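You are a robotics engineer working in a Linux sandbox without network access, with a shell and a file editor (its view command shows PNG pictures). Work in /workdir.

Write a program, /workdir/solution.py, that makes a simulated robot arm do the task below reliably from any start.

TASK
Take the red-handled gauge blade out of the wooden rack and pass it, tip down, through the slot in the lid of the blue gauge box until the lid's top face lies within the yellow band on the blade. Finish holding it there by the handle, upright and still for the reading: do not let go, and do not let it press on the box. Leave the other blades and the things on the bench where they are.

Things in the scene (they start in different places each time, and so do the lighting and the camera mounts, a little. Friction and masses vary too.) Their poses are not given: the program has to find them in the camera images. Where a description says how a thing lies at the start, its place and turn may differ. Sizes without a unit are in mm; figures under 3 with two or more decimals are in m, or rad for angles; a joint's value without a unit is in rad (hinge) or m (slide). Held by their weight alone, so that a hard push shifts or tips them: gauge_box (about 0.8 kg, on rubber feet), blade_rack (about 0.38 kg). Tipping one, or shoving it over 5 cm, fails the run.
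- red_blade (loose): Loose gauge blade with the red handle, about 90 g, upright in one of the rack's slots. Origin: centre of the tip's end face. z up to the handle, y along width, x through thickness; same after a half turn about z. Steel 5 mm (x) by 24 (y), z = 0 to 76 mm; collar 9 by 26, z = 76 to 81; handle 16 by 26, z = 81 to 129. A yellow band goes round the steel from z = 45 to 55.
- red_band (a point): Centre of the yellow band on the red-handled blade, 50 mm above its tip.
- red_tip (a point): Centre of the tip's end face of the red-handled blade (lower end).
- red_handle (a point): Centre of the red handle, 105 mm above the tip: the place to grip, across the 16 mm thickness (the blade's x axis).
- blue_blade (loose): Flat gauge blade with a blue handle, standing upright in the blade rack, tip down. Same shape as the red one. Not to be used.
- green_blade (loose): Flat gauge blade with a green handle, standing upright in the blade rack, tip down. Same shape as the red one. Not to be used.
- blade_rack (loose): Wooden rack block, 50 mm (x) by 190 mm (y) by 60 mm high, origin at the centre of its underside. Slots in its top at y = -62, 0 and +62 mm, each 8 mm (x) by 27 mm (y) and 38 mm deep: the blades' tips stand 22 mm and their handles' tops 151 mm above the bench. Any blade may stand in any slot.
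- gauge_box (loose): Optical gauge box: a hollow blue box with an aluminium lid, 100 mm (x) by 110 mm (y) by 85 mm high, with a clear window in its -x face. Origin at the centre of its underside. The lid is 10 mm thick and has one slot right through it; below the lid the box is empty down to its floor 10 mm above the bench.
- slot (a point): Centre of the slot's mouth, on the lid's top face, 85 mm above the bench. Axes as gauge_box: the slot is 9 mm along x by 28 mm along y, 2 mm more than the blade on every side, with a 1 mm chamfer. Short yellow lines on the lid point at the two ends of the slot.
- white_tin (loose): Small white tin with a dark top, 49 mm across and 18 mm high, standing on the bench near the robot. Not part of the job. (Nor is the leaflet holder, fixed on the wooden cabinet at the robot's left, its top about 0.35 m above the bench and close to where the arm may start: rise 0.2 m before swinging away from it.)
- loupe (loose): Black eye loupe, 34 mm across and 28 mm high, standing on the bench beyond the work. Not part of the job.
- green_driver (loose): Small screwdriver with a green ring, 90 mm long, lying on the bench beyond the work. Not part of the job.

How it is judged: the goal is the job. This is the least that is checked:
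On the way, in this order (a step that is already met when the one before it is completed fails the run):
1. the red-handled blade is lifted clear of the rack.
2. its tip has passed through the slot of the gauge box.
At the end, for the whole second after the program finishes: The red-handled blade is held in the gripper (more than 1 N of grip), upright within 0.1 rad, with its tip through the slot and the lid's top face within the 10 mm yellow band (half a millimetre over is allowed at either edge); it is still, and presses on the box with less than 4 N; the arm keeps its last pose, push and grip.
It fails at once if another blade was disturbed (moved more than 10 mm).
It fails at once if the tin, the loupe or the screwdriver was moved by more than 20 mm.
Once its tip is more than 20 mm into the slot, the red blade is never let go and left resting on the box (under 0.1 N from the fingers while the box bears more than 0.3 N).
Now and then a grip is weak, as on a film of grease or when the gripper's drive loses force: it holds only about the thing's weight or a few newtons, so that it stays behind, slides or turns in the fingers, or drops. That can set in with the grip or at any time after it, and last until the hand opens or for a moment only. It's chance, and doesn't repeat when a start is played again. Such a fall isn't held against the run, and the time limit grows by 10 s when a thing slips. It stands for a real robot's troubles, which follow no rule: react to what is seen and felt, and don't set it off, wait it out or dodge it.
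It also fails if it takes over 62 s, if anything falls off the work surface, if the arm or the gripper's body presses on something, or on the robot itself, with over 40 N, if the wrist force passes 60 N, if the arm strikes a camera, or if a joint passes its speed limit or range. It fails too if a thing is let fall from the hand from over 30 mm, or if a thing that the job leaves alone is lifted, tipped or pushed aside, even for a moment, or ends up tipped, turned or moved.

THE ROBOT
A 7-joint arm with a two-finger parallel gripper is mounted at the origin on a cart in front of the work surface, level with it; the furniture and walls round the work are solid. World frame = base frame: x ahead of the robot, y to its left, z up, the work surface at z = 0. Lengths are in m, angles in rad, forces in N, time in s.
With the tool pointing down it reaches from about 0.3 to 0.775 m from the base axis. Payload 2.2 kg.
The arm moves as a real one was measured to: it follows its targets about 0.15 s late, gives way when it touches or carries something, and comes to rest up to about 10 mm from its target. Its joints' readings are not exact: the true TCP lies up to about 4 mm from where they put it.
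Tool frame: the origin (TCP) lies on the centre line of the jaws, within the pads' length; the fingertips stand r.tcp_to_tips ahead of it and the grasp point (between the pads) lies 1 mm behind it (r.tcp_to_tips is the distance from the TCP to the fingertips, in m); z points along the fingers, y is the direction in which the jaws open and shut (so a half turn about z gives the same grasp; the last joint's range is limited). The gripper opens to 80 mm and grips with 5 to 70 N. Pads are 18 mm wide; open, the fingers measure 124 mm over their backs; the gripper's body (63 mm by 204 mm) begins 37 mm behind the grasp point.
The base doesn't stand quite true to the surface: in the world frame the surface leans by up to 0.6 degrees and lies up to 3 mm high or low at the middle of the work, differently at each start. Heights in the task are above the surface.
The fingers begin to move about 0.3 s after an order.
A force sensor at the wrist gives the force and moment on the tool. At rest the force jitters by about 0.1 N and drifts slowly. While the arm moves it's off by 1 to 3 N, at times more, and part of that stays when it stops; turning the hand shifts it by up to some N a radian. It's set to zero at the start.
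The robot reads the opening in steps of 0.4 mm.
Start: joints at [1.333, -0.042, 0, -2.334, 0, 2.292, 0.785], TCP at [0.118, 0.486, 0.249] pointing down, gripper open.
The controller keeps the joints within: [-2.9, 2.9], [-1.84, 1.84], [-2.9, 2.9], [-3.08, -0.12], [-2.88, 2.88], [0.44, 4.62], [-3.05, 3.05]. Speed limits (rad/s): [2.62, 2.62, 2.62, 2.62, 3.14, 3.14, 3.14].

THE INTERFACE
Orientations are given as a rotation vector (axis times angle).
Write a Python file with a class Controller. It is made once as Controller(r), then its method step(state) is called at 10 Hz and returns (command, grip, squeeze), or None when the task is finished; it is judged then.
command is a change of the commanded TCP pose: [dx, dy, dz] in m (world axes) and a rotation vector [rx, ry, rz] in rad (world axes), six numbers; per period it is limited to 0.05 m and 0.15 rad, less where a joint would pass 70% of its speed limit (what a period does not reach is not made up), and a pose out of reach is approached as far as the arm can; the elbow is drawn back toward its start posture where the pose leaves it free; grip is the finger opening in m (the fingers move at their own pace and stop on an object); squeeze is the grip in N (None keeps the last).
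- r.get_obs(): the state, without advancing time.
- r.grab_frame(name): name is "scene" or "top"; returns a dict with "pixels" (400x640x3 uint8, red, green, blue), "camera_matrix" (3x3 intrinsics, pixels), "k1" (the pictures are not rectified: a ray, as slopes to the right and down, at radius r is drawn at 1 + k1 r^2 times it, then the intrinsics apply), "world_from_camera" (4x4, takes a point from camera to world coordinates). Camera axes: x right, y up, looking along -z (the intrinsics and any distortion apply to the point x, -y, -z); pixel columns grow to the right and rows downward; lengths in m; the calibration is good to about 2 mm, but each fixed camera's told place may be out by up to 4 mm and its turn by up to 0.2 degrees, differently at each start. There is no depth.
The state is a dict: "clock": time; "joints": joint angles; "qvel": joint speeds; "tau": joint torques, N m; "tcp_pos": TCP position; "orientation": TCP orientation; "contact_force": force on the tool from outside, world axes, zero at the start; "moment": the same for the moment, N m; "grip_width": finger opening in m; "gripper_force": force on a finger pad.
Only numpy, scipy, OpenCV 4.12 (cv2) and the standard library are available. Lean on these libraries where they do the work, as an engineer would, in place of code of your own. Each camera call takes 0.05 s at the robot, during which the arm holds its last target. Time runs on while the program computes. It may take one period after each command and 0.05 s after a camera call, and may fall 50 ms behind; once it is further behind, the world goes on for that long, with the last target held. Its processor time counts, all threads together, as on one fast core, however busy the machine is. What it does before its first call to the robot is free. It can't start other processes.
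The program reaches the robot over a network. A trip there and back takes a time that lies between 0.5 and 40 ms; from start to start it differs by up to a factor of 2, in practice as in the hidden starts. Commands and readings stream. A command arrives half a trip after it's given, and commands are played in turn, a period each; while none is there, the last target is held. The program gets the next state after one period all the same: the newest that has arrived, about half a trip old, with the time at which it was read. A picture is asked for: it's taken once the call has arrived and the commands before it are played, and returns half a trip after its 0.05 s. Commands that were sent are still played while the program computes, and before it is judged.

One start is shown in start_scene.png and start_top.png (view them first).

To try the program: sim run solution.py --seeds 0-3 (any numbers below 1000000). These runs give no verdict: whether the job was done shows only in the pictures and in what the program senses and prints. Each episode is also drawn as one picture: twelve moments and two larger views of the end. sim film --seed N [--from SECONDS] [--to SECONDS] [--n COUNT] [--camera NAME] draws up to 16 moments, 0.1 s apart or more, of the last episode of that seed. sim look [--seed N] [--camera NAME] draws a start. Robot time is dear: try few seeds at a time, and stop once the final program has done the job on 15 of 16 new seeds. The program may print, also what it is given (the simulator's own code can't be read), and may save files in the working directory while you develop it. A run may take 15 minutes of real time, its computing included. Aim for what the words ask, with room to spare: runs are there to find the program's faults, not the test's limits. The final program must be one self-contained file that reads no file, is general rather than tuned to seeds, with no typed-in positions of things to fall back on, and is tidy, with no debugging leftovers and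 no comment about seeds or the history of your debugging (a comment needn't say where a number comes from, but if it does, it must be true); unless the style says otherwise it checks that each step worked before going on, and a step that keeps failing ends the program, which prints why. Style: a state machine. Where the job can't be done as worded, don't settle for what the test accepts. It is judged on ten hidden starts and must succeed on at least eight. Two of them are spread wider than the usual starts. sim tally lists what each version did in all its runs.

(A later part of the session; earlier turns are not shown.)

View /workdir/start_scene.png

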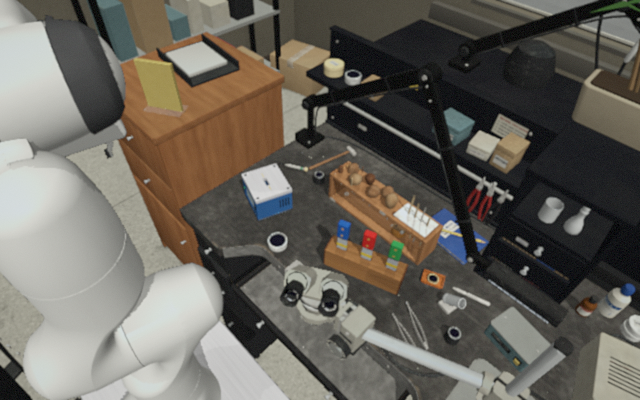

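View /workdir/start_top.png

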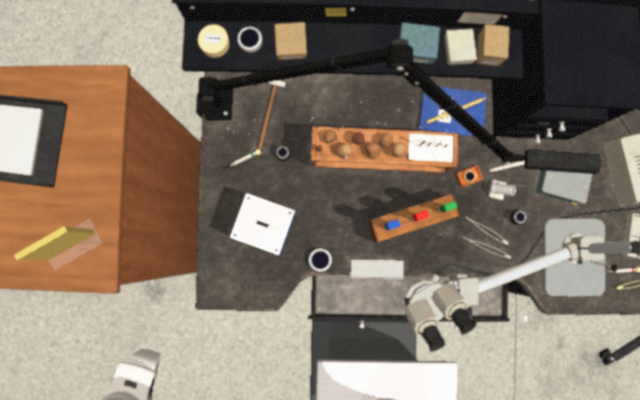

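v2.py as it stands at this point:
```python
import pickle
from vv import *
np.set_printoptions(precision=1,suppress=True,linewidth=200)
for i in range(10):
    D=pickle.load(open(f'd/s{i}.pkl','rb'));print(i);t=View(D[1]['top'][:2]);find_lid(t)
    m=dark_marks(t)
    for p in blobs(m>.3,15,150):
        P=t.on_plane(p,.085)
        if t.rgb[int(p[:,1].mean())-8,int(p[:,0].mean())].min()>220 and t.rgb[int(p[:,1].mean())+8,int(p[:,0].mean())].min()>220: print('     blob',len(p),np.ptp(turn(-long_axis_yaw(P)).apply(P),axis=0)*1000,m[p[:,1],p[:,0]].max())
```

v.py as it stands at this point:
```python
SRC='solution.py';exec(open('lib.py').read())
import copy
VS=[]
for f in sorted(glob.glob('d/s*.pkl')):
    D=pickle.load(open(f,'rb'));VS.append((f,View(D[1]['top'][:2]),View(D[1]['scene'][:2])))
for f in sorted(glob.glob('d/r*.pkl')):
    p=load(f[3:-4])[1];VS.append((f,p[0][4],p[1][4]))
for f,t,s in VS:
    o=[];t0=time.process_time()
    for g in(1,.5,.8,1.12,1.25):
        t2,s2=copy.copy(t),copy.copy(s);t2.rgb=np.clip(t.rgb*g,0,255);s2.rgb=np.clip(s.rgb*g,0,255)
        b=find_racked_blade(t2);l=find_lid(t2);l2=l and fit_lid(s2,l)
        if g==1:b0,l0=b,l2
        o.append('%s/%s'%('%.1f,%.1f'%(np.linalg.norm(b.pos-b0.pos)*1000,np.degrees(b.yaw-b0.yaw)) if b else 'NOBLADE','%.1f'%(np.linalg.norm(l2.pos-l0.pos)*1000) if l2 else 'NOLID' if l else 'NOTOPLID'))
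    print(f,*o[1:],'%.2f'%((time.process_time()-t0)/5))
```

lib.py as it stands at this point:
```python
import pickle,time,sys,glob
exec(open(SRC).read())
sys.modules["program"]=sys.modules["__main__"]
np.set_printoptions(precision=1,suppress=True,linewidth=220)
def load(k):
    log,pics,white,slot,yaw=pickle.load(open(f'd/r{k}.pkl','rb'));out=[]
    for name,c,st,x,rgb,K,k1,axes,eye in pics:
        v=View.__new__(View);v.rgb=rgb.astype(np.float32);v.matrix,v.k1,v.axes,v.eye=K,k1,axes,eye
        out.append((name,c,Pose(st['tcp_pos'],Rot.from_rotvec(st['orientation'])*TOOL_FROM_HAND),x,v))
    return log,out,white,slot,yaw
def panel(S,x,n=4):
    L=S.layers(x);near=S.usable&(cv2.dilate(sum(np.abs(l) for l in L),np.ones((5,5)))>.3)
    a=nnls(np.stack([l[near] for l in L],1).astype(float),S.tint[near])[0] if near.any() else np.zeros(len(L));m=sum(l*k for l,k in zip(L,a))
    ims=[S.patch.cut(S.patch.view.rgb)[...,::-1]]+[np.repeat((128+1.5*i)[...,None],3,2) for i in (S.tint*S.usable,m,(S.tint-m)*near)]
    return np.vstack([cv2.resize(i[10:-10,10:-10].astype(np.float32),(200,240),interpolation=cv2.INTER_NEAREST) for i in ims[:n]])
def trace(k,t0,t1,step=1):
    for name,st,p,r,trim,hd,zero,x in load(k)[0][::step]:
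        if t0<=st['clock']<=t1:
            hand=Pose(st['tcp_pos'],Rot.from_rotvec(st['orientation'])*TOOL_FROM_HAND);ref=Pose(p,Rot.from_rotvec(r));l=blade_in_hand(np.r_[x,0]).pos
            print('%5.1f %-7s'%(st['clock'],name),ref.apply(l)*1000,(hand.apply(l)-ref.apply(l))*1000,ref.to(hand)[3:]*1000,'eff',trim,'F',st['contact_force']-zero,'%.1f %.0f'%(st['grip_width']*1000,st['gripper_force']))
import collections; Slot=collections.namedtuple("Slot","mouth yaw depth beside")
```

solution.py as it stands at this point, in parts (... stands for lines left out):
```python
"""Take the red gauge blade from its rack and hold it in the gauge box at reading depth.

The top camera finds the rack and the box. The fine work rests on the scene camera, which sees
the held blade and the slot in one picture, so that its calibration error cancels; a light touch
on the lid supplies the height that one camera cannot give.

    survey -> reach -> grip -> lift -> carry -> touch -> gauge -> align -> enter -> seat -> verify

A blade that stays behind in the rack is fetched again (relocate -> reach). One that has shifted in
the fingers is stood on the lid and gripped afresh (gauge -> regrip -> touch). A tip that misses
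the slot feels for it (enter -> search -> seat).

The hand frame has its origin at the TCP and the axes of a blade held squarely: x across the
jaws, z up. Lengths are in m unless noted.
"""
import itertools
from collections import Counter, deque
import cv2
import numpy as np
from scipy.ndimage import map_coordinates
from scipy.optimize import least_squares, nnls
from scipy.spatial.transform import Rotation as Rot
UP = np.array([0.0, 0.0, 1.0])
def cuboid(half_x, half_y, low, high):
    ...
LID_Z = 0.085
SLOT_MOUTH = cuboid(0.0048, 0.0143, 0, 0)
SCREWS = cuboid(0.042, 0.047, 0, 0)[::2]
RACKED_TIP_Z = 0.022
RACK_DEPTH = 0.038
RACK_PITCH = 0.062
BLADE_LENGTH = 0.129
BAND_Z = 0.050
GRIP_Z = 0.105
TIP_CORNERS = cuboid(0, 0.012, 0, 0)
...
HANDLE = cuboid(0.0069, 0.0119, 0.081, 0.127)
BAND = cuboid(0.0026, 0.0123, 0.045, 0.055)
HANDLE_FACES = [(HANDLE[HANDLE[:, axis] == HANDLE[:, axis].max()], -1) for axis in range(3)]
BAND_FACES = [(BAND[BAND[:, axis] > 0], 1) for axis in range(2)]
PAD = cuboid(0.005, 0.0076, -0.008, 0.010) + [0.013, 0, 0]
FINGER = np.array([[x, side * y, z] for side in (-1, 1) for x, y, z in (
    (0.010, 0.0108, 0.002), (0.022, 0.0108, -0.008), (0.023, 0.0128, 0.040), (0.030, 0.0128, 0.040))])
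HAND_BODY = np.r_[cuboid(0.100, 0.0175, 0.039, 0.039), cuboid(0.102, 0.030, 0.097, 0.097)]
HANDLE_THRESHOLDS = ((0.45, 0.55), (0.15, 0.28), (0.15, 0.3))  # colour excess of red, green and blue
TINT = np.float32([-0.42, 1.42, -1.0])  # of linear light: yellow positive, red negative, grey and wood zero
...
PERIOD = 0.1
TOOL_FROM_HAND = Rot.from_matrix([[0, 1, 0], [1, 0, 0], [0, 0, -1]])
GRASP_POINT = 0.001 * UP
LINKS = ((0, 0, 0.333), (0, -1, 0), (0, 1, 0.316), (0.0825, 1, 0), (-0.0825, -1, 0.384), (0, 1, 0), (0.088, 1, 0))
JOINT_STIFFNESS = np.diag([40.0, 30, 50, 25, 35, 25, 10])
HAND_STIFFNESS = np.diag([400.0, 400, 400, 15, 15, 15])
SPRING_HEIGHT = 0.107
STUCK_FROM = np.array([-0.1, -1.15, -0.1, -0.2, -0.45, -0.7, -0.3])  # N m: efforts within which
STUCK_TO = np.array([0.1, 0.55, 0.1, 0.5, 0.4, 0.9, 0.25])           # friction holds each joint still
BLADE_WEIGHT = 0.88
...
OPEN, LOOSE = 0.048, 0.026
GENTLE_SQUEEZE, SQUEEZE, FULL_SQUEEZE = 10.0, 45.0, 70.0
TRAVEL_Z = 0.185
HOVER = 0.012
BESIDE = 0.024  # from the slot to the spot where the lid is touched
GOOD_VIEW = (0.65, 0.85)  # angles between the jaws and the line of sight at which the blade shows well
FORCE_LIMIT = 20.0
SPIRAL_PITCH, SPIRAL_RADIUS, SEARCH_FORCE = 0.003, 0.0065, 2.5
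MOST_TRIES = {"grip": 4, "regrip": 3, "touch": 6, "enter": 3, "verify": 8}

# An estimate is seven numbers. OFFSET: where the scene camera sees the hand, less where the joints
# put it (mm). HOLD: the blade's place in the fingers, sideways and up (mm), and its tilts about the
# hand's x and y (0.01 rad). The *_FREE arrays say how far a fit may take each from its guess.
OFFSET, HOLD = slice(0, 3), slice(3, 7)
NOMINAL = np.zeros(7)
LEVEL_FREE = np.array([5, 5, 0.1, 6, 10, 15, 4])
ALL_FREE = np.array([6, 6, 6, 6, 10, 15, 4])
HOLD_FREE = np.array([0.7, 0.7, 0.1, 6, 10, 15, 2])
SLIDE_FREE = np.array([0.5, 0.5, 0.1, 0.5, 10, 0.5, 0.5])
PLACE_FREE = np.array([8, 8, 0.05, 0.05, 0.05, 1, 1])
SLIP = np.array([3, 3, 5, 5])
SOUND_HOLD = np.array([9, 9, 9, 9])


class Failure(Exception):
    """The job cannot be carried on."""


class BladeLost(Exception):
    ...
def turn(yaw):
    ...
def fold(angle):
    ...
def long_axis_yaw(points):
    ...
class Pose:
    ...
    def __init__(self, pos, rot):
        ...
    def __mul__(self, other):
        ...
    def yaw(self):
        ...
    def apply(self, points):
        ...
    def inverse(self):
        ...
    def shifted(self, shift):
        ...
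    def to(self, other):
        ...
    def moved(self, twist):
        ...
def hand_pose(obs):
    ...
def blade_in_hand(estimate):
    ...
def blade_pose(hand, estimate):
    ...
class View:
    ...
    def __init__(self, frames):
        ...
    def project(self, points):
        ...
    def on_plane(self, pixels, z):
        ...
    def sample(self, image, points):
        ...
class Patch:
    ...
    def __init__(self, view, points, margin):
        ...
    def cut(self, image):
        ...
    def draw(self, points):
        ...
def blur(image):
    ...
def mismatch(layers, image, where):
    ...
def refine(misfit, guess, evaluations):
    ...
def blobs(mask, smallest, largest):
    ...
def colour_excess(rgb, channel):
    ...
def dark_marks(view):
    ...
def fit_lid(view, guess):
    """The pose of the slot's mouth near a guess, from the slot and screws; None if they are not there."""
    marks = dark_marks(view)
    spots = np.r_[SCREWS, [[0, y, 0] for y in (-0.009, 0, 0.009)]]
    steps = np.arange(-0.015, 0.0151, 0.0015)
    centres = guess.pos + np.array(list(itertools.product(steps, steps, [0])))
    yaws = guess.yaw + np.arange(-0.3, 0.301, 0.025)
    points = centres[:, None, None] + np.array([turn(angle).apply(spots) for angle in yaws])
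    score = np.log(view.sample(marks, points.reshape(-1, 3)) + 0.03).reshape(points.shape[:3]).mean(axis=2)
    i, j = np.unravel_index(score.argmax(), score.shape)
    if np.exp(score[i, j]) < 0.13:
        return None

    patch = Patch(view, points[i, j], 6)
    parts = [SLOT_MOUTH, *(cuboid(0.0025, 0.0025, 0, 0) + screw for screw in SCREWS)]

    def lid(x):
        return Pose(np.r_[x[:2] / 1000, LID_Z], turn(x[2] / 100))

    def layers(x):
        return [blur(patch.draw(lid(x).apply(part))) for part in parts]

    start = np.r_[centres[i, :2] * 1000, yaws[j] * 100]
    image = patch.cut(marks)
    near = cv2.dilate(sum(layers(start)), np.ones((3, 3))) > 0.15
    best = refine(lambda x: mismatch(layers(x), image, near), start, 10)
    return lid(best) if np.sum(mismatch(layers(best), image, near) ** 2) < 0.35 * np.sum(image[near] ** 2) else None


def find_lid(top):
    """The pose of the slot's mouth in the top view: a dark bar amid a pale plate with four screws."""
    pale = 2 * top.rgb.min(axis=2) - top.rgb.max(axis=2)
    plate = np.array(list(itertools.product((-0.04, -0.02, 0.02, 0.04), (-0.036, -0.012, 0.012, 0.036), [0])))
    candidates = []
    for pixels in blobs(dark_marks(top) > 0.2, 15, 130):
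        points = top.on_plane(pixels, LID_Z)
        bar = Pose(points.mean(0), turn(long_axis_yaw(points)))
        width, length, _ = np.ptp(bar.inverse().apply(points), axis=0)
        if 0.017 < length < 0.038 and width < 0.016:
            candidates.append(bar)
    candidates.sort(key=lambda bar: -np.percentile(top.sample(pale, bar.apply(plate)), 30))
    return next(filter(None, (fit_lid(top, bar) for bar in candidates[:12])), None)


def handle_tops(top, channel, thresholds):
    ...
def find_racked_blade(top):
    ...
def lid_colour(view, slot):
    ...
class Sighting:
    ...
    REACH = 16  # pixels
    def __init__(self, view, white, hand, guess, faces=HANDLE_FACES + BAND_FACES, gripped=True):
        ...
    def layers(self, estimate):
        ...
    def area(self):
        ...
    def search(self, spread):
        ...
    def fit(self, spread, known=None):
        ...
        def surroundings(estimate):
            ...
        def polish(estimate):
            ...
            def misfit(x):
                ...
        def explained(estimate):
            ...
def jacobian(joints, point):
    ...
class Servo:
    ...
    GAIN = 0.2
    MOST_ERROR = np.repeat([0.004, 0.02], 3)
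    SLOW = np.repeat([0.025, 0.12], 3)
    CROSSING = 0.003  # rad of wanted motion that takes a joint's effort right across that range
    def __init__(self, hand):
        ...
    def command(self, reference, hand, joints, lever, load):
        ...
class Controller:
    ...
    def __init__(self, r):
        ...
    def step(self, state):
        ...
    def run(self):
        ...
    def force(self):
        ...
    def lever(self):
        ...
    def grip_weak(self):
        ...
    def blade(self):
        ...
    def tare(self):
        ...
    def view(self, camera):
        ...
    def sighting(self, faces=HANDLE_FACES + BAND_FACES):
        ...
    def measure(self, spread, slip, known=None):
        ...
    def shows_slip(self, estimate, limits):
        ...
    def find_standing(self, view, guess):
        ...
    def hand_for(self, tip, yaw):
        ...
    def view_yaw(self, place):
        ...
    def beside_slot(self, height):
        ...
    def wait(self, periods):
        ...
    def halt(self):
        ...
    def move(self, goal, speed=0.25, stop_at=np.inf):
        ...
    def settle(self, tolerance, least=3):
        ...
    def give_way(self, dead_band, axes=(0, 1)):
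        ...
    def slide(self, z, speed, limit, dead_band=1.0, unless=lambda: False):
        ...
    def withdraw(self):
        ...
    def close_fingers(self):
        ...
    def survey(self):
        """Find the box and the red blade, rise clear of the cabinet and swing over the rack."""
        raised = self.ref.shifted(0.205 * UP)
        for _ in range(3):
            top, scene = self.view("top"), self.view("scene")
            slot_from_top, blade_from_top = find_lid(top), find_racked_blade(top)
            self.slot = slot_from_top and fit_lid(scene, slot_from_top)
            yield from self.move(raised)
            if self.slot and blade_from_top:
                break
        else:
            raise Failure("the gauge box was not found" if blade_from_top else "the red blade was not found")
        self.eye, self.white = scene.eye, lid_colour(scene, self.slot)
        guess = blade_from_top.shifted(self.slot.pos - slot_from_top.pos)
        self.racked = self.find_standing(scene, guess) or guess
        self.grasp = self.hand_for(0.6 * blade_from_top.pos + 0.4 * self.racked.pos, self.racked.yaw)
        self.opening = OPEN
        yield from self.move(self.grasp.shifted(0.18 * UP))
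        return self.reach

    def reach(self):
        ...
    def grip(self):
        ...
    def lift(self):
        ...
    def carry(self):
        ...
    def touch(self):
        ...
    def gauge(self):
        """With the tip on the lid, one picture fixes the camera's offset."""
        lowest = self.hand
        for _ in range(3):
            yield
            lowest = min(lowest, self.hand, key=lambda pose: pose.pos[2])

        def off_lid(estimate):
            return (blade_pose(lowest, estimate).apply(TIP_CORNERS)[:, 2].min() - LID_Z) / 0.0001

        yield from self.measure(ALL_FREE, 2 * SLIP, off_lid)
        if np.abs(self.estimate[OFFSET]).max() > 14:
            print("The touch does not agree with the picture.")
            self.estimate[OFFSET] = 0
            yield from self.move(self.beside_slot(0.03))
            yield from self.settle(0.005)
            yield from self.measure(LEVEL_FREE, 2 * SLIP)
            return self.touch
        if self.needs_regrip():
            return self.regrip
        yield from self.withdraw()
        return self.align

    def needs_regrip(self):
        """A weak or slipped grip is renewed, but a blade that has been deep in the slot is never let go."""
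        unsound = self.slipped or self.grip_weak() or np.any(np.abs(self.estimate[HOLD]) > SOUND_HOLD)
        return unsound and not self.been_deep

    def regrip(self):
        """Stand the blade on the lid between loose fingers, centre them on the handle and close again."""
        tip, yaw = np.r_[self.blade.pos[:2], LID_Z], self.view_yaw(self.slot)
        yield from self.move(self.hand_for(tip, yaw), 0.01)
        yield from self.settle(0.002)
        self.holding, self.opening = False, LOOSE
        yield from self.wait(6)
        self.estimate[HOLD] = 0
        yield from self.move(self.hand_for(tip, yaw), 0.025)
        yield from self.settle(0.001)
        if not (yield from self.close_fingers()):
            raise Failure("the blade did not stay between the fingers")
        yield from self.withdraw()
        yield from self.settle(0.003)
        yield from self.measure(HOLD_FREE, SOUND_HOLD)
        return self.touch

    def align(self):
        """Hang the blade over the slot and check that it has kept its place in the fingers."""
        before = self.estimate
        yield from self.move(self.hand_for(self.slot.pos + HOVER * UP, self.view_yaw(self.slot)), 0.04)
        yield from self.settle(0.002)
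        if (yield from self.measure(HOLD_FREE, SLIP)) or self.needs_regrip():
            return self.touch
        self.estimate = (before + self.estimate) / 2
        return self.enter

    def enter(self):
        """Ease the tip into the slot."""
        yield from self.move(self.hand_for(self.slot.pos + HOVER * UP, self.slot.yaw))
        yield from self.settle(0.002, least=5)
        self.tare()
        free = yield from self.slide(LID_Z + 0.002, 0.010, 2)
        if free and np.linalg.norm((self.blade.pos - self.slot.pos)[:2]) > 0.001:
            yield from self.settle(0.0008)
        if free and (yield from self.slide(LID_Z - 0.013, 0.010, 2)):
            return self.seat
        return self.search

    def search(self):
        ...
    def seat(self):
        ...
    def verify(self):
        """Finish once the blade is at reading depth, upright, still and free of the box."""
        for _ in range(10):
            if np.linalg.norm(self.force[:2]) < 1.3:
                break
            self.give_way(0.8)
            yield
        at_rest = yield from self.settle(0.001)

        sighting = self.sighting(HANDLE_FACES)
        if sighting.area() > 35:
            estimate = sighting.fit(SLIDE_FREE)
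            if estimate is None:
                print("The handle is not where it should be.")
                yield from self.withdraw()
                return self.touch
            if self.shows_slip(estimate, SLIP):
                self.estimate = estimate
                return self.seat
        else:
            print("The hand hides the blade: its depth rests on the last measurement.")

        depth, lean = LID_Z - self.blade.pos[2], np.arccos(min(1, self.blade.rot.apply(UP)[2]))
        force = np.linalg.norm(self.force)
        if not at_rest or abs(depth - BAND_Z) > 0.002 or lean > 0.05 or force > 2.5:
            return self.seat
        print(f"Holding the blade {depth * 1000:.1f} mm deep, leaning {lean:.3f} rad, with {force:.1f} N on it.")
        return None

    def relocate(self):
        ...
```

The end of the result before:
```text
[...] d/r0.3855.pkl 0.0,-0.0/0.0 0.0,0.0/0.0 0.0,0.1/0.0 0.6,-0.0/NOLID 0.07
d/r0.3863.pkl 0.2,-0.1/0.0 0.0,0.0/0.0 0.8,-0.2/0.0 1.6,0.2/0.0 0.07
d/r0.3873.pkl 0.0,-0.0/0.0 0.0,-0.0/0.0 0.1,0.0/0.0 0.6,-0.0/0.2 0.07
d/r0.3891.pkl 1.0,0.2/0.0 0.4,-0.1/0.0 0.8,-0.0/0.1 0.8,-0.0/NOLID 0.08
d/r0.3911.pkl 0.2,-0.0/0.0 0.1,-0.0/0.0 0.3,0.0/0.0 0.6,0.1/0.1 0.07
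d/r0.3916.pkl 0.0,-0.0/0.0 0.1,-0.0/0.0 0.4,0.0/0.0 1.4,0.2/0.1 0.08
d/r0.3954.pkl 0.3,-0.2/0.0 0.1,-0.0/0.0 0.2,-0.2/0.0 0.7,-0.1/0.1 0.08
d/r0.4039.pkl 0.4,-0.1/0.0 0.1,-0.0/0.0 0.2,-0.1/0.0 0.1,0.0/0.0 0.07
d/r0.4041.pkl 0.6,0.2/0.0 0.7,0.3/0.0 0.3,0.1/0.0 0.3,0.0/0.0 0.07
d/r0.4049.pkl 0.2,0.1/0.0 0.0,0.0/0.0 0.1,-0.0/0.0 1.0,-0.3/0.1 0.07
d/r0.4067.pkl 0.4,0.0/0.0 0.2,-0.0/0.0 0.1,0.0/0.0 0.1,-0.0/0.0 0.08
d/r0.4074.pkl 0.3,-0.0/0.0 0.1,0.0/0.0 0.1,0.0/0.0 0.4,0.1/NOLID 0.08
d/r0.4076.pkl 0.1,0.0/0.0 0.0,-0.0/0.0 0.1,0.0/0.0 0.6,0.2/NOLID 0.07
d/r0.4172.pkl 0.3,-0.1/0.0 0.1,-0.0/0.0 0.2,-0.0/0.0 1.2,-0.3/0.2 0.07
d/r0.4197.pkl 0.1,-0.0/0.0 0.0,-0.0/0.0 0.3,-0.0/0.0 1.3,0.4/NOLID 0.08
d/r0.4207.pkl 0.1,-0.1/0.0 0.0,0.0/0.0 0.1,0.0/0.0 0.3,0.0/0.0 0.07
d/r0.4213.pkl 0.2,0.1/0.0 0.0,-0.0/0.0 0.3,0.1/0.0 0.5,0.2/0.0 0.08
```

```bash
cd /workdir; python3 - <<'E'
s=open('solution.py').read()
def rep(a,b):
    global s
    assert s.count(a)==1,a
    s=s.replace(a,b)
rep('''def find_lid(top):
    """The pose of the slot's mouth in the top view: a dark bar amid a pale plate with four screws."""''','''def find_slot(top, scene):
    """The pose of the slot's mouth in each view, or two Nones.

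    From the top it is a dark bar amid a pale plate; the scene camera must find the lid's screws round it.
    """''')
rep('''    return next(filter(None, (fit_lid(top, bar) for bar in candidates[:12])), None)
''','''    for bar in candidates[:3]:
        if slot := fit_lid(scene, bar):
            return bar, slot
    return None, None
''')
rep("dark_marks(top) > 0.2, 15, 130","dark_marks(top) > 0.2, 12, 130")
rep("0.017 < length","0.015 < length")
rep("np.arange(-0.3, 0.301, 0.025)","np.arange(-0.4, 0.401, 0.025)")
rep('''            slot_from_top, blade_from_top = find_lid(top), find_racked_blade(top)
            self.slot = slot_from_top and fit_lid(scene, slot_from_top)
''','''            slot_from_top, self.slot = find_slot(top, scene)
            blade_from_top = find_racked_blade(top)
''')
open('solution.py','w').write(s)
E
sed -i 's/l=find_lid(t2);l2=l and fit_lid(s2,l)/l,l2=find_slot(t2,s2)/' v.py; OMP_NUM_THREADS=1 python3 v.py | awk '{print $1,$2,$5}' | column -c 200
cat solution.py dev_tail.py margin.py > f_m.py; sim run f_m.py --seeds 21-22 | grep -v drawn
(cat solution.py dev_tail.py; echo "FAULT='miss'"; cat fault.py) > f_miss.py;  sim run f_miss.py --seeds 24
```

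```text
seed 21: ran (34.53 s, 0.53 s of it while the program computed)
  peaks (forces smoothed over 0.04 s; joint_speed as a share of its limit): {'wrist_N': 2.52, 'joint_speed': 0.41}
  printed:
          fit [-1.   3.  -0.   0.  -0.   0.2  1.1] area 188
    3.3 reach
    7.3 grip
    9.1 lift [-101.   369.1  -63.1] [-0.6 -0.5  0.8]
          fit [ 2.6  9.  -0.  -3.4  2.6  0.6  4.8] area 142
    12.7 carry [-101.3  376.1  105.5] [-0.2  0.1 -0.6]
          fit [ 1.1  2.7 -0.  -3.7  4.7  1.3  4.8] area 157
    16.1 touch [23.2 -9.6 44.3] [-0.3 -0.2 -0.5]
    19.1 gauge [24.1 -4.   5.4] [-0.3 -0.2  2.3]
          fit [ 5.1  5.4 -4.5 -4.   3.9  2.2  4.6] area 138
    20.2 align [29.6  0.   7. ] [ 0.4  0.4 -0.2]
          fit [ 5.2  5.7 -4.5 -3.7  3.6  1.8  4.6] area 146
    21.5 enter [-1.   0.2 13. ] [ 0.3 -0.   0.1]
    25.0 seat [ -0.1   0.  -11.3] [0.1 0.2 0.4]
    WALLS [ 3.4 -1.5  4.8 -1.1] centre [1.  1.8] hold [-3.9  3.8  2.   4.6]
    33.2 end [-0.4 -1.1 -7.2] [ 0.4  1.6 -0.4]
    log 0.4207 [471.3  13.9  85. ] [371.1 385.9  22. ] [-9.2 35.7]
seed 22: ran (39.17 s, 0.46 s of it while the program computed)
  peaks (forces smoothed over 0.04 s; joint_speed as a share of its limit): {'wrist_N': 2.33, 'joint_speed': 0.36}
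  printed:
          fit [ 0.  -0.4  0.   0.   0.   0.6  0. ] area 176
    3.6 reach
    7.6 grip
    9.4 lift [ 47.2 297.1 -62.9] [ 0.1 -0.2  1. ]
          fit [-5.8 -1.3 -0.   0.1 -0.2 -0.8  0.2] area 138
    12.9 carry [ 37.9 294.1 103. ] [ 0. -0. -1.]
          fit [-8.3 -0.6 -0.   0.2  0.3 -1.9  1.2] area 129
    15.8 touch [20.6 -0.2 42.2] [ 0.2 -0.1 -0. ]
    19.5 gauge [24.3  1.   1.2] [-0.3  0.2  2.1]
          fit [-5.8  0.3 -0.6  0.7 -0.3 -2.6  1.2] area 110
    20.6 align [27.7  2.2  6.7] [-0.   0.2 -0. ]
          fit [-5.8  0.2 -0.6  0.7 -1.1 -0.3  0.7] area 109
    21.7 enter [-1.3  0.8 12.8] [-0.1 -0.   0.2]
    25.5 seat [ -0.1  -0.  -11.3] [-0.2  0.5  0.3]
    WALLS [  2.6  -2.6  11.2 -11.2] centre [ 0. -0.] hold [ 0.7 -0.7 -1.5  1. ]
    37.8 end [-0.5  0.7 -6.9] [-0.3  0.4  0.4]
    log 0.4183 [471.7  55.6  85. ] [516.3 352.3  22. ] [ 1.9 22.6]
2 run
seed 24: ran (34.9 s, 0.47 s of it while the program computed)
  peaks (forces smoothed over 0.04 s; joint_speed as a share of its limit): {'wrist_N': 2.24, 'joint_speed': 0.27}
  printed:
          fit [ 1.1  0.9 -0.   0.  -0.   1.1 -0.1] area 204
    3.9 reach
    8.6 grip
    10.4 lift [  93.  -206.2  -63.2] [ 0.6 -0.3  0.1]
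          fit [-4.9  0.7 -0.  -2.9  0.  -0.1 -5.6] area 173
    14.0 carry [  93.4 -212.1  103.1] [ 0.2 -0.  -0.4]
          fit [-8.  -5.1 -0.  -2.5  0.4 -0.6 -5.7] area 165
    16.6 touch [21.7 -3.8 42.2] [-0.2 -0.3  0.4]
    20.0 gauge [24.1  0.3  2.4] [-0.5 -0.5  1.7]
          fit [-5.6 -0.9 -2.4 -3.   0.6 -1.  -6. ] area 149
    21.0 align [28.8  3.8  6.9] [ 0.4 -0.1 -0.4]
          fit [-5.4 -0.9 -2.4 -2.9  0.8 -0.7 -5.9] area 158
    22.2 enter [-0.7 -5.8 12.9] [ 0.3  0.1 -0. ]
    The tip has missed the slot: feeling for it.
    24.9 search [ 0.   0.6 -0.2] [-0.2 -0.6  2.1]
    31.1 seat [ 3.5 -4.2 -3.5] [-1.  -0.3  0.2]
    33.1 verify [  3.   -4.7 -47.2] [-0.8  0.2  0.2]
          fit [-5.4 -1.  -2.4 -3.   0.2 -0.9 -6. ] area 122
    Holding the blade 50.8 mm deep, leaning 0.001 rad, with 0.7 N on it.
    33.4 end [  2.9  -4.6 -50.8] [-0.6 -0.1 -0.3]
    log 0.3994 [403.2 348.6  85. ] [496.4 134.1  22. ] [0.1 0.7]
seed 24 drawn, picture: /workdir/pics/film_51_24.png
1 run
bash: column: command not found
```

```bash
cd /workdir; python3 - <<'E'
s=open('solution.py').read()
def rep(a,b):
    global s
    assert s.count(a)==1,a
    s=s.replace(a,b)
a=s.index("    def align(self)");b=s.index("    def enter(self)")
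s=s[:a]+'''    def hover(self):
        """Lift the tip off the lid and check that the blade has kept its place in the fingers."""
        before = self.estimate
        yield from self.withdraw()
        yield from self.settle(0.003)
        slipped = yield from self.measure(HOLD_FREE, SLIP)
        if self.needs_regrip():
            return self.regrip
        if slipped:
            return self.touch
        self.estimate = (before + self.estimate) / 2
        return self.enter

'''+s[b:]
rep('''        if self.needs_regrip():
            return self.regrip
        yield from self.withdraw()
        return self.align
''','''        return self.regrip if self.needs_regrip() else self.hover
''')
rep("gauge -> align ->","gauge -> hover ->")
rep("(gauge -> regrip -> touch). A tip that misses\nthe slot","(regrip -> touch). A tip that misses the\nslot")
rep("self.move(self.hand_for(tip, yaw), 0.01)","self.move(self.hand_for(tip, yaw), 0.01, stop_at=4)")
rep('''        return unsound and not self.been_deep''','''        return unsound and not self.been_deep and self.tries["regrip"] < MOST_TRIES["regrip"]''')
rep('"regrip": 3','"regrip": 2')
rep("SOUND_HOLD = np.array([9, 9, 9, 9])","SOUND_HOLD = np.array([9, 9, 9, 14])")
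rep('''        yield from self.move(self.hand_for(self.slot.pos + HOVER * UP, self.slot.yaw))
''','''        yield from self.move(self.hand_for(self.slot.pos + HOVER * UP, self.slot.yaw), 0.035)
''')
rep('''        if free and (yield from self.slide(LID_Z - 0.013, 0.010, 2)):
            return self.seat
        return self.search
''','''        free = free and (yield from self.slide(LID_Z - 0.013, 0.010, 2, unless=self.needs_regrip))
        if self.needs_regrip():
            print("The grip has gone weak.")
            yield from self.withdraw()
            return self.touch
        return self.seat if free else self.search
''')
rep('''< 1.3:
                break
            self.give_way(0.8)''','''< 1.0:
                break
            self.give_way(0.5)''')
open('solution.py','w').write(s)
E
OMP_NUM_THREADS=1 python3 v.py | awk '{printf "%s %s | ", $2,$5}'; echo
cat >> fault.py <<'E'
_E=Controller
class Controller(_E):
    t1=None
    def step(s,st):
        o=super().step(st)
        if o is None: return o
        c,g,q=o
        if FAULT=='behind':
            if s.name=='gauge' and s.t1 is None: s.t1=st['clock']
            if s.t1 and st['clock']-s.t1<1.15: g=0.019
        return c,g,q
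E
(cat solution.py dev_tail.py; echo "FAULT='behind'"; cat fault.py) > f_b.py;  sim run f_b.py --seeds 25; sim run solution.py --seeds 100-103
```

```text
0.1,0.0/0.0 0.6,0.2/0.0 | 0.3,0.1/0.0 0.5,0.2/0.0 | 0.0,0.0/0.0 1.4,0.2/0.1 | 0.2,0.1/0.0 2.1,-2.3/0.0 | 0.1,-0.1/0.0 1.1,0.0/0.0 | 0.0,-0.0/0.0 1.2,0.4/0.1 | 0.1,-0.0/0.0 0.7,-0.0/0.0 | 0.6,0.2/0.0 0.4,0.1/0.0 | 0.1,0.0/0.0 1.1,0.1/0.1 | 0.9,0.2/0.0 6.1,-1.6/0.1 | 0.2,-0.0/0.0 0.6,0.1/0.1 | 0.1,0.0/0.0 0.7,-0.1/0.2 | 0.1,-0.0/0.0 1.0,0.1/0.0 | 0.1,-0.0/0.0 0.6,0.0/0.0 | 0.4,-0.0/0.0 0.6,-0.1/0.0 | 0.3,-0.1/0.0 0.8,-0.2/0.2 | 0.1,0.0/0.0 0.9,-0.9/0.0 | 0.0,-0.0/0.0 0.6,-0.0/0.0 | 0.2,-0.1/0.0 1.6,0.2/0.0 | 0.0,-0.0/0.0 0.6,-0.0/0.2 | 1.0,0.2/0.1 0.8,-0.0/0.0 | 0.2,-0.0/0.0 0.6,0.1/0.1 | 0.0,-0.0/0.0 1.4,0.2/0.1 | 0.3,-0.2/0.0 0.7,-0.1/0.0 | 0.9,-0.4/0.0 1.6,0.1/0.1 | 0.4,-0.1/0.1 0.1,0.0/0.0 | 0.6,0.2/0.0 0.3,0.0/0.0 | 0.2,0.1/0.0 1.0,-0.3/0.0 | 0.4,0.0/0.0 0.1,-0.0/0.0 | 0.3,-0.0/0.0 0.4,0.1/0.0 | 0.1,0.0/0.0 0.6,0.2/0.1 | 0.3,-0.1/0.0 1.2,-0.3/0.0 | 0.3,0.1/0.0 2.2,-2.3/0.0 | 0.1,-0.0/0.0 1.3,0.4/0.0 | 0.1,-0.1/0.0 0.3,0.0/0.0 | 0.2,0.1/0.0 0.5,0.2/0.0 | 
seed 25: ran (40.2 s, 0.75 s of it while the program computed)
  peaks (forces smoothed over 0.04 s; joint_speed as a share of its limit): {'wrist_N': 9.27, 'joint_speed': 0.34}
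  printed:
          fit [1.4 0.3 0.  0.  0.  0.6 1.2] area 181
    3.6 reach
    7.7 grip
    9.5 lift [ 15.8 284.3 -63. ] [ 0.9 -0.  -0.3]
          fit [-5.6 -4.8 -0.   0.3  2.2  0.7 -2.8] area 134
    13.1 carry [ 11.7 279.7 105.1] [-0.2 -0.1 -1. ]
          fit [-7.9 -4.7 -0.   1.2  2.  -0.5 -2.7] area 138
    15.8 touch [21.6 -3.2 42. ] [-0.1  0.4  0. ]
    19.3 gauge [24.3 -1.8  2.7] [-0.4  0.1  2.2]
          fit [-5.5 -2.7 -2.8  1.8  2.2 -0.8 -4.2] area 116
    19.6 hover [28.5  0.4  0.3] [-0.2 -0.2  0.2]
          fit [ -5.5  -2.3  -2.8   0.6 -10.   -1.4  -3.3] area 113
    The blade has shifted in the fingers: 0.6 mm aside, -10.0 mm up, tilted 0.04 rad.
    20.7 regrip [26.6 -0.2  1.9] [-0.1 -0.1  0.8]
          fit [-4.8 -2.5 -2.8  1.5 -0.7  0.6 -0.7] area 134
    28.3 touch [28.2  1.9 13.1] [-0.1  0.3 -0.4]
    31.3 gauge [24.3 -2.5 -0.7] [-0.9 -0.2  2.4]
          fit [-5.5 -3.  -1.7  1.7 -1.   0.7 -1.3] area 121
    31.6 hover [24.3 -2.9  0.2] [-0.3  0.1  0.2]
          fit [-5.4 -3.  -1.7  1.6 -0.9  0.1 -0.7] area 125
    32.7 enter [23.5 -3.1 13.9] [-0.2 -0.2  0.1]
    36.6 seat [ -0.   -0.1 -11.3] [-0.3  0.3  0.2]
    38.2 verify [ -0.2  -0.3 -46.7] [ 0.  -0.1 -0.3]
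          fit [-5.5 -2.9 -1.7  1.8 -1.   0.6 -1. ] area 83
    Holding the blade 50.8 mm deep, leaning 0.001 rad, with 0.2 N on it.
    38.6 end [  0.   -0.3 -50.8] [ 0.1 -0.1  0.2]
    log 0.4021 [474.1  39.6  85. ] [489.6 322.3  22. ] [-5.3 19.4]
seed 25 drawn, picture: /workdir/pics/film_52_25.png
1 run
seed 100: ran (44.41 s, 0.47 s of it while the program computed)
  peaks (forces smoothed over 0.04 s; joint_speed as a share of its limit): {'wrist_N': 1.6, 'joint_speed': 0.39}
  printed:
    The grip has gone weak.
    The grip has gone weak.
    Holding the blade 50.9 mm deep, leaning 0.001 rad, with 0.4 N on it.
seed 101: ran (30.99 s, 0.42 s of it while the program computed)
  peaks (forces smoothed over 0.04 s; joint_speed as a share of its limit): {'wrist_N': 1.85, 'joint_speed': 0.21}
  printed:
    Holding the blade 49.3 mm deep, leaning 0.001 rad, with 0.5 N on it.
seed 102: ran (30.43 s, 0.45 s of it while the program computed)
  peaks (forces smoothed over 0.04 s; joint_speed as a share of its limit): {'wrist_N': 2.31, 'joint_speed': 0.32}
  printed:
    Holding the blade 49.2 mm deep, leaning 0.001 rad, with 0.2 N on it.
seed 103: ran (28.15 s, 0.41 s of it while the program computed)
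  peaks (forces smoothed over 0.04 s; joint_speed as a share of its limit): {'wrist_N': 2.09, 'joint_speed': 0.3}
  printed:
    The hand hides the blade: its depth rests on the last measurement.
    Holding the blade 50.8 mm deep, leaning 0.001 rad, with 0.4 N on it.
seed 100 drawn, picture: /workdir/pics/film_56_100.png
seed 101 drawn, picture: /workdir/pics/film_56_101.png
seed 102 drawn, picture: /workdir/pics/film_56_102.png
seed 103 drawn, picture: /workdir/pics/film_56_103.png
4 run
```

View /workdir/pics/film_56_100.png

View /workdir/pics/film_56_103.png

```bash
cd /workdir; cat > v2.py <<'E'
SRC='solution.py';exec(open('lib.py').read().replace('np.r_[x,0]','x'))
trace('0.4021',19.2,24,2)
E
python3 v2.py
```

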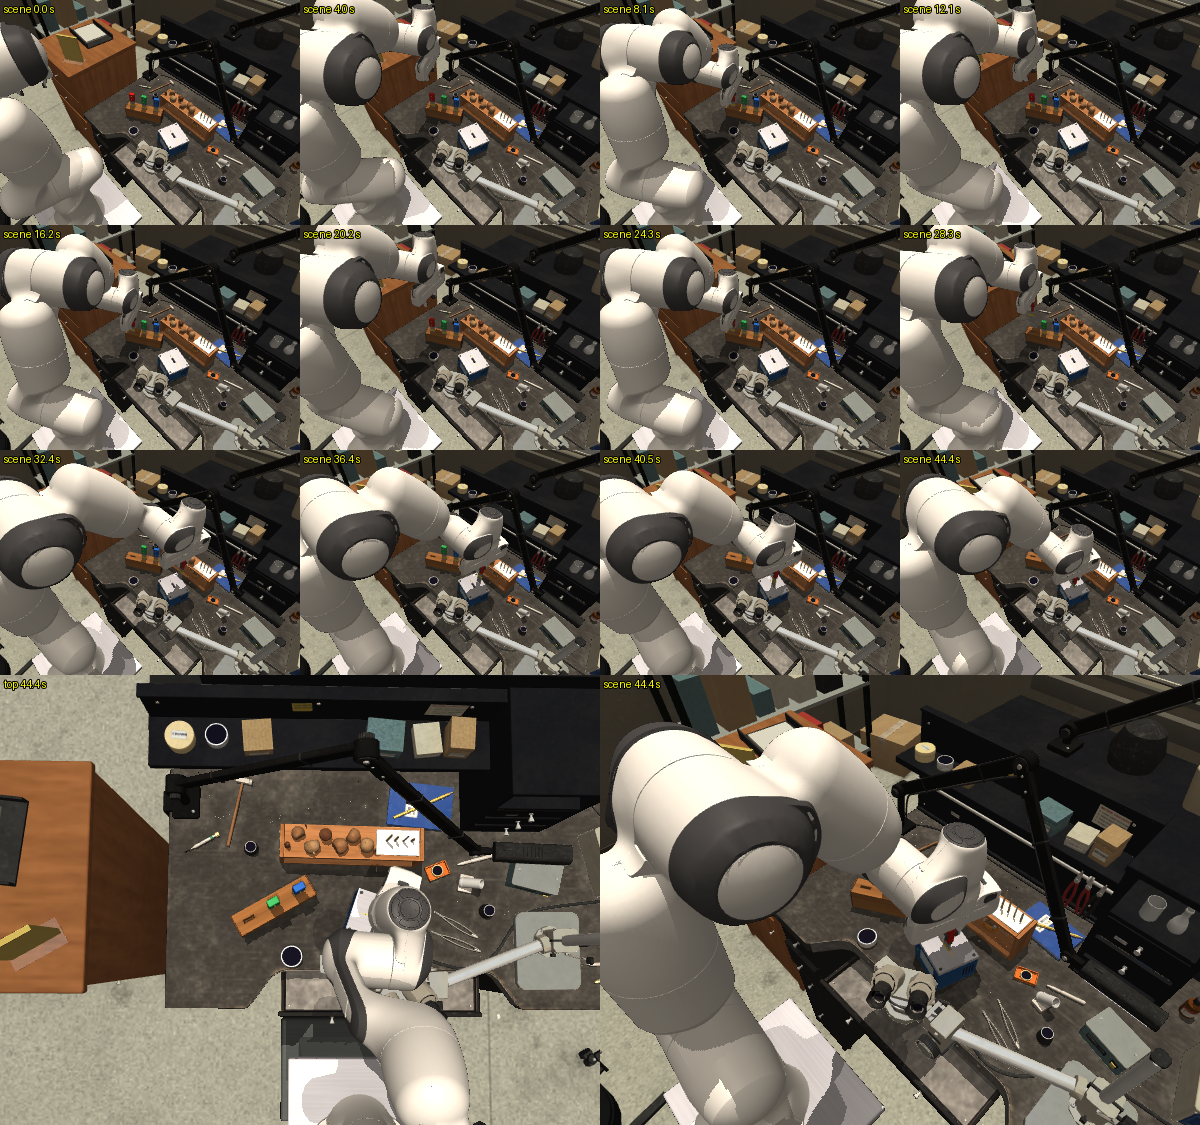

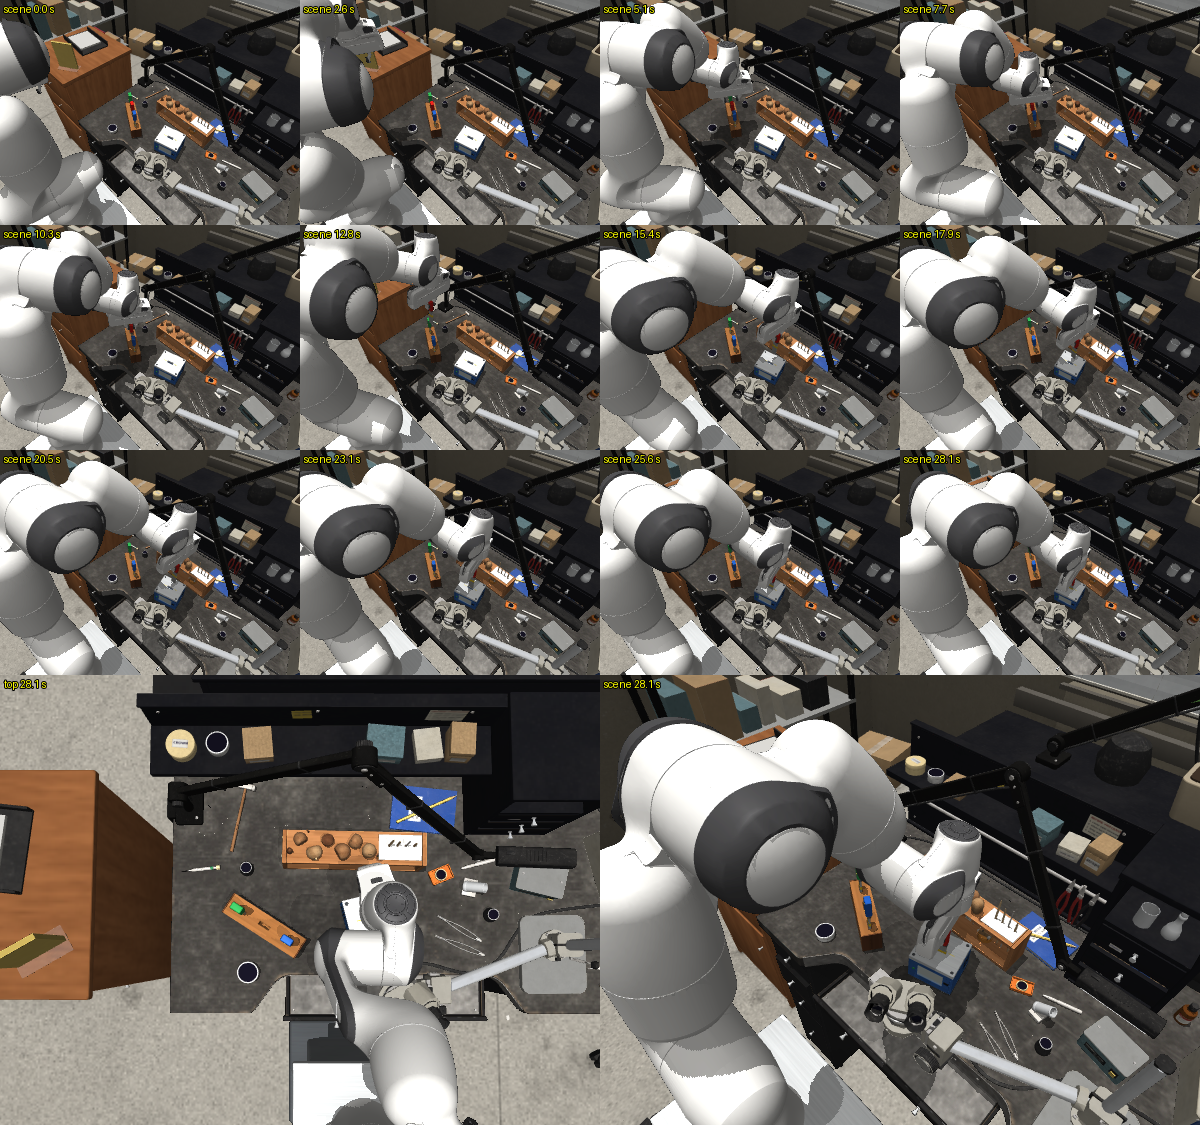

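```text
 19.3 gauge   [505.9  42.1  87.7] [0.4 0.4 0. ] [ 1.7 -0.9 -0.2] eff [-0.1 -1.1 -0.3  0.1 -0.5 -0.7  0. ] F [-0.4  0.1  2.5] 15.9 44
 19.5 gauge   [505.9  42.1  87.7] [0.5 0.5 0.1] [ 2.  -1.5 -0.1] eff [-0.1  0.  -0.4 -0.2 -0.5  0.1  0.1] F [-0.4 -0.4  0.5] 15.9 44
 19.9 hover   [507.5  42.2  90.9] [ 0.6  0.7 -2.7] [ 2.4 -1.8  0. ] eff [-0.1 -1.1 -0.4  0.2 -0.5 -0.7  0.3] F [-0.1  0.2  0.9] 18.9 0
 20.1 hover   [507.5  42.2  96.9] [ 0.8  0.9 -7.5] [ 2.8 -3.1  0.4] eff [-0.1 -1.1 -0.4  0.5 -0.6 -0.8  0.3] F [ 0.1 -0.1  1. ] 18.9 0
 20.3 hover   [507.5  42.2  99.8] [ 1.6  1.3 -3.8] [ 4.1 -5.4  0.4] eff [-0.2 -0.9 -0.5  0.4 -0.7 -0.9  0.3] F [-0.8  0.3  0.2] 18.9 0
 20.5 hover   [507.5  42.2  99.8] [1.2 1.2 2.1] [ 5.1 -4.1  0.1] eff [-0.2 -0.  -0.5  0.1 -0.8 -0.9  0.3] F [-0.1 -0.1  1.1] 18.9 0
 20.7 regrip  [506.1  40.9  87.7] [0.  0.9 2. ] [ 2.5 -2.  -0.1] eff [-0.2  0.7 -0.5  0.3 -0.2 -0.7 -0.1] F [-0.1 -0.2  1. ] 18.9 0
 21.2 regrip  [506.2  41.7  87.8] [-0.1 -0.3  1.8] [-5.8 -6.1 -0.6] eff [-0.2  0.9 -0.5  0.5  0.4 -0.7 -0.3] F [-0.6  0.2  2.2] 15.5 69
 21.4 regrip  [506.2  41.7  87.8] [ 0.2 -1.1  1.9] [-5.5 -6.3 -2.4] eff [-0.2  1.1 -0.5  0.5  0.4 -0.7 -0.3] F [0.2 0.2 1.2] 15.5 69
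 21.6 regrip  [506.2  41.7  87.8] [ 1.1 -1.5  1.8] [-5.4 -6.6 -2.4] eff [-0.1  1.4 -0.4  0.5  0.6 -0.8 -0.4] F [-0.5  0.   2.3] 15.5 69
 21.8 regrip  [506.2  41.7  87.8] [ 1.2 -1.4  1.8] [-5.2 -4.8 -1.1] eff [-0.1  1.6 -0.3  0.4  0.7 -0.9 -0.4] F [-0.5 -0.3  2.9] 15.5 69
 22.0 regrip  [506.2  41.7  87.8] [ 1.3 -1.2  1.8] [-3.9 -3.  -0.2] eff [-0.1  1.8 -0.3  0.1  0.8 -0.7 -0.4] F [-0.2 -0.1  3.6] 15.5 69
 22.2 regrip  [506.2  41.7  87.8] [ 1.3 -1.   1.8] [-2.4 -2.4  0.2] eff [-0.   2.  -0.2 -0.2  0.9 -0.3 -0.4] F [-0.6 -0.9  4.5] 15.5 69
 22.4 regrip  [506.2  41.7  87.8] [ 1.3 -0.9  1.8] [-1.3 -2.3  0.5] eff [ 0.   2.2 -0.1 -0.4  0.9  0.2 -0.4] F [-0.6 -1.   5.2] 15.5 69
 22.6 regrip  [506.2  41.7  87.8] [ 1.2 -0.7  1.7] [-0.6 -2.1  0.7] eff [ 0.1  2.3 -0.  -0.6  1.   0.6 -0.4] F [-0.4 -1.3  5.8] 15.5 69
 22.8 regrip  [506.2  41.7  87.8] [ 1.2 -0.5  1.7] [-0.3 -2.1  0.7] eff [ 0.1  2.5  0.  -0.8  1.   0.9 -0.3] F [-0.4 -1.6  6.7] 15.5 69
 23.0 regrip  [506.2  41.7  87.8] [ 1.6 -0.   1.7] [ 0.2 -3.1  0.9] eff [ 0.2  2.7  0.1 -1.   1.   0.9 -0.2] F [-0.8 -1.6  7.2] 15.5 69
 23.2 regrip  [506.2  41.7  87.8] [1.6 0.2 1.6] [ 0.4 -3.4  1.1] eff [ 0.2  2.9  0.1 -1.2  1.   0.9 -0.1] F [-0.7 -1.7  9.5] 15.5 69
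 23.4 regrip  [506.2  41.7  87.8] [ 0.7  0.8 -0.3] [ 1.4 -0.7  0.6] eff [ 0.1  2.7  0.  -1.3  0.8  0.7 -0. ] F [-0.2 -0.9  0.9] 19.7 0
 23.6 regrip  [503.6  42.6  96.3] [-2.   2.3 -8.6] [ 3.9 14.   1.8] eff [-0.   0.6 -0.2 -1.  -0.5  0.9  0.2] F [-0.5 -0.4  0.4] 26.1 0
 23.8 regrip  [505.7  41.9  89.4] [-3.5  2.5 -1.3] [15.7 34.2  0.7] eff [ 0.1  0.4 -0.3 -0.8 -0.5  1.   0.3] F [-0.3  0.5  0.6] 26.1 0
 24.0 regrip  [506.2  41.7  87.8] [-0.7  1.9 -1.1] [14.3 21.6 -0.8] eff [ 0.1 -1.1 -0.4 -0.7 -0.7  1.1  0.3] F [ 0.2 -0.4  0.7] 26.1 0
```

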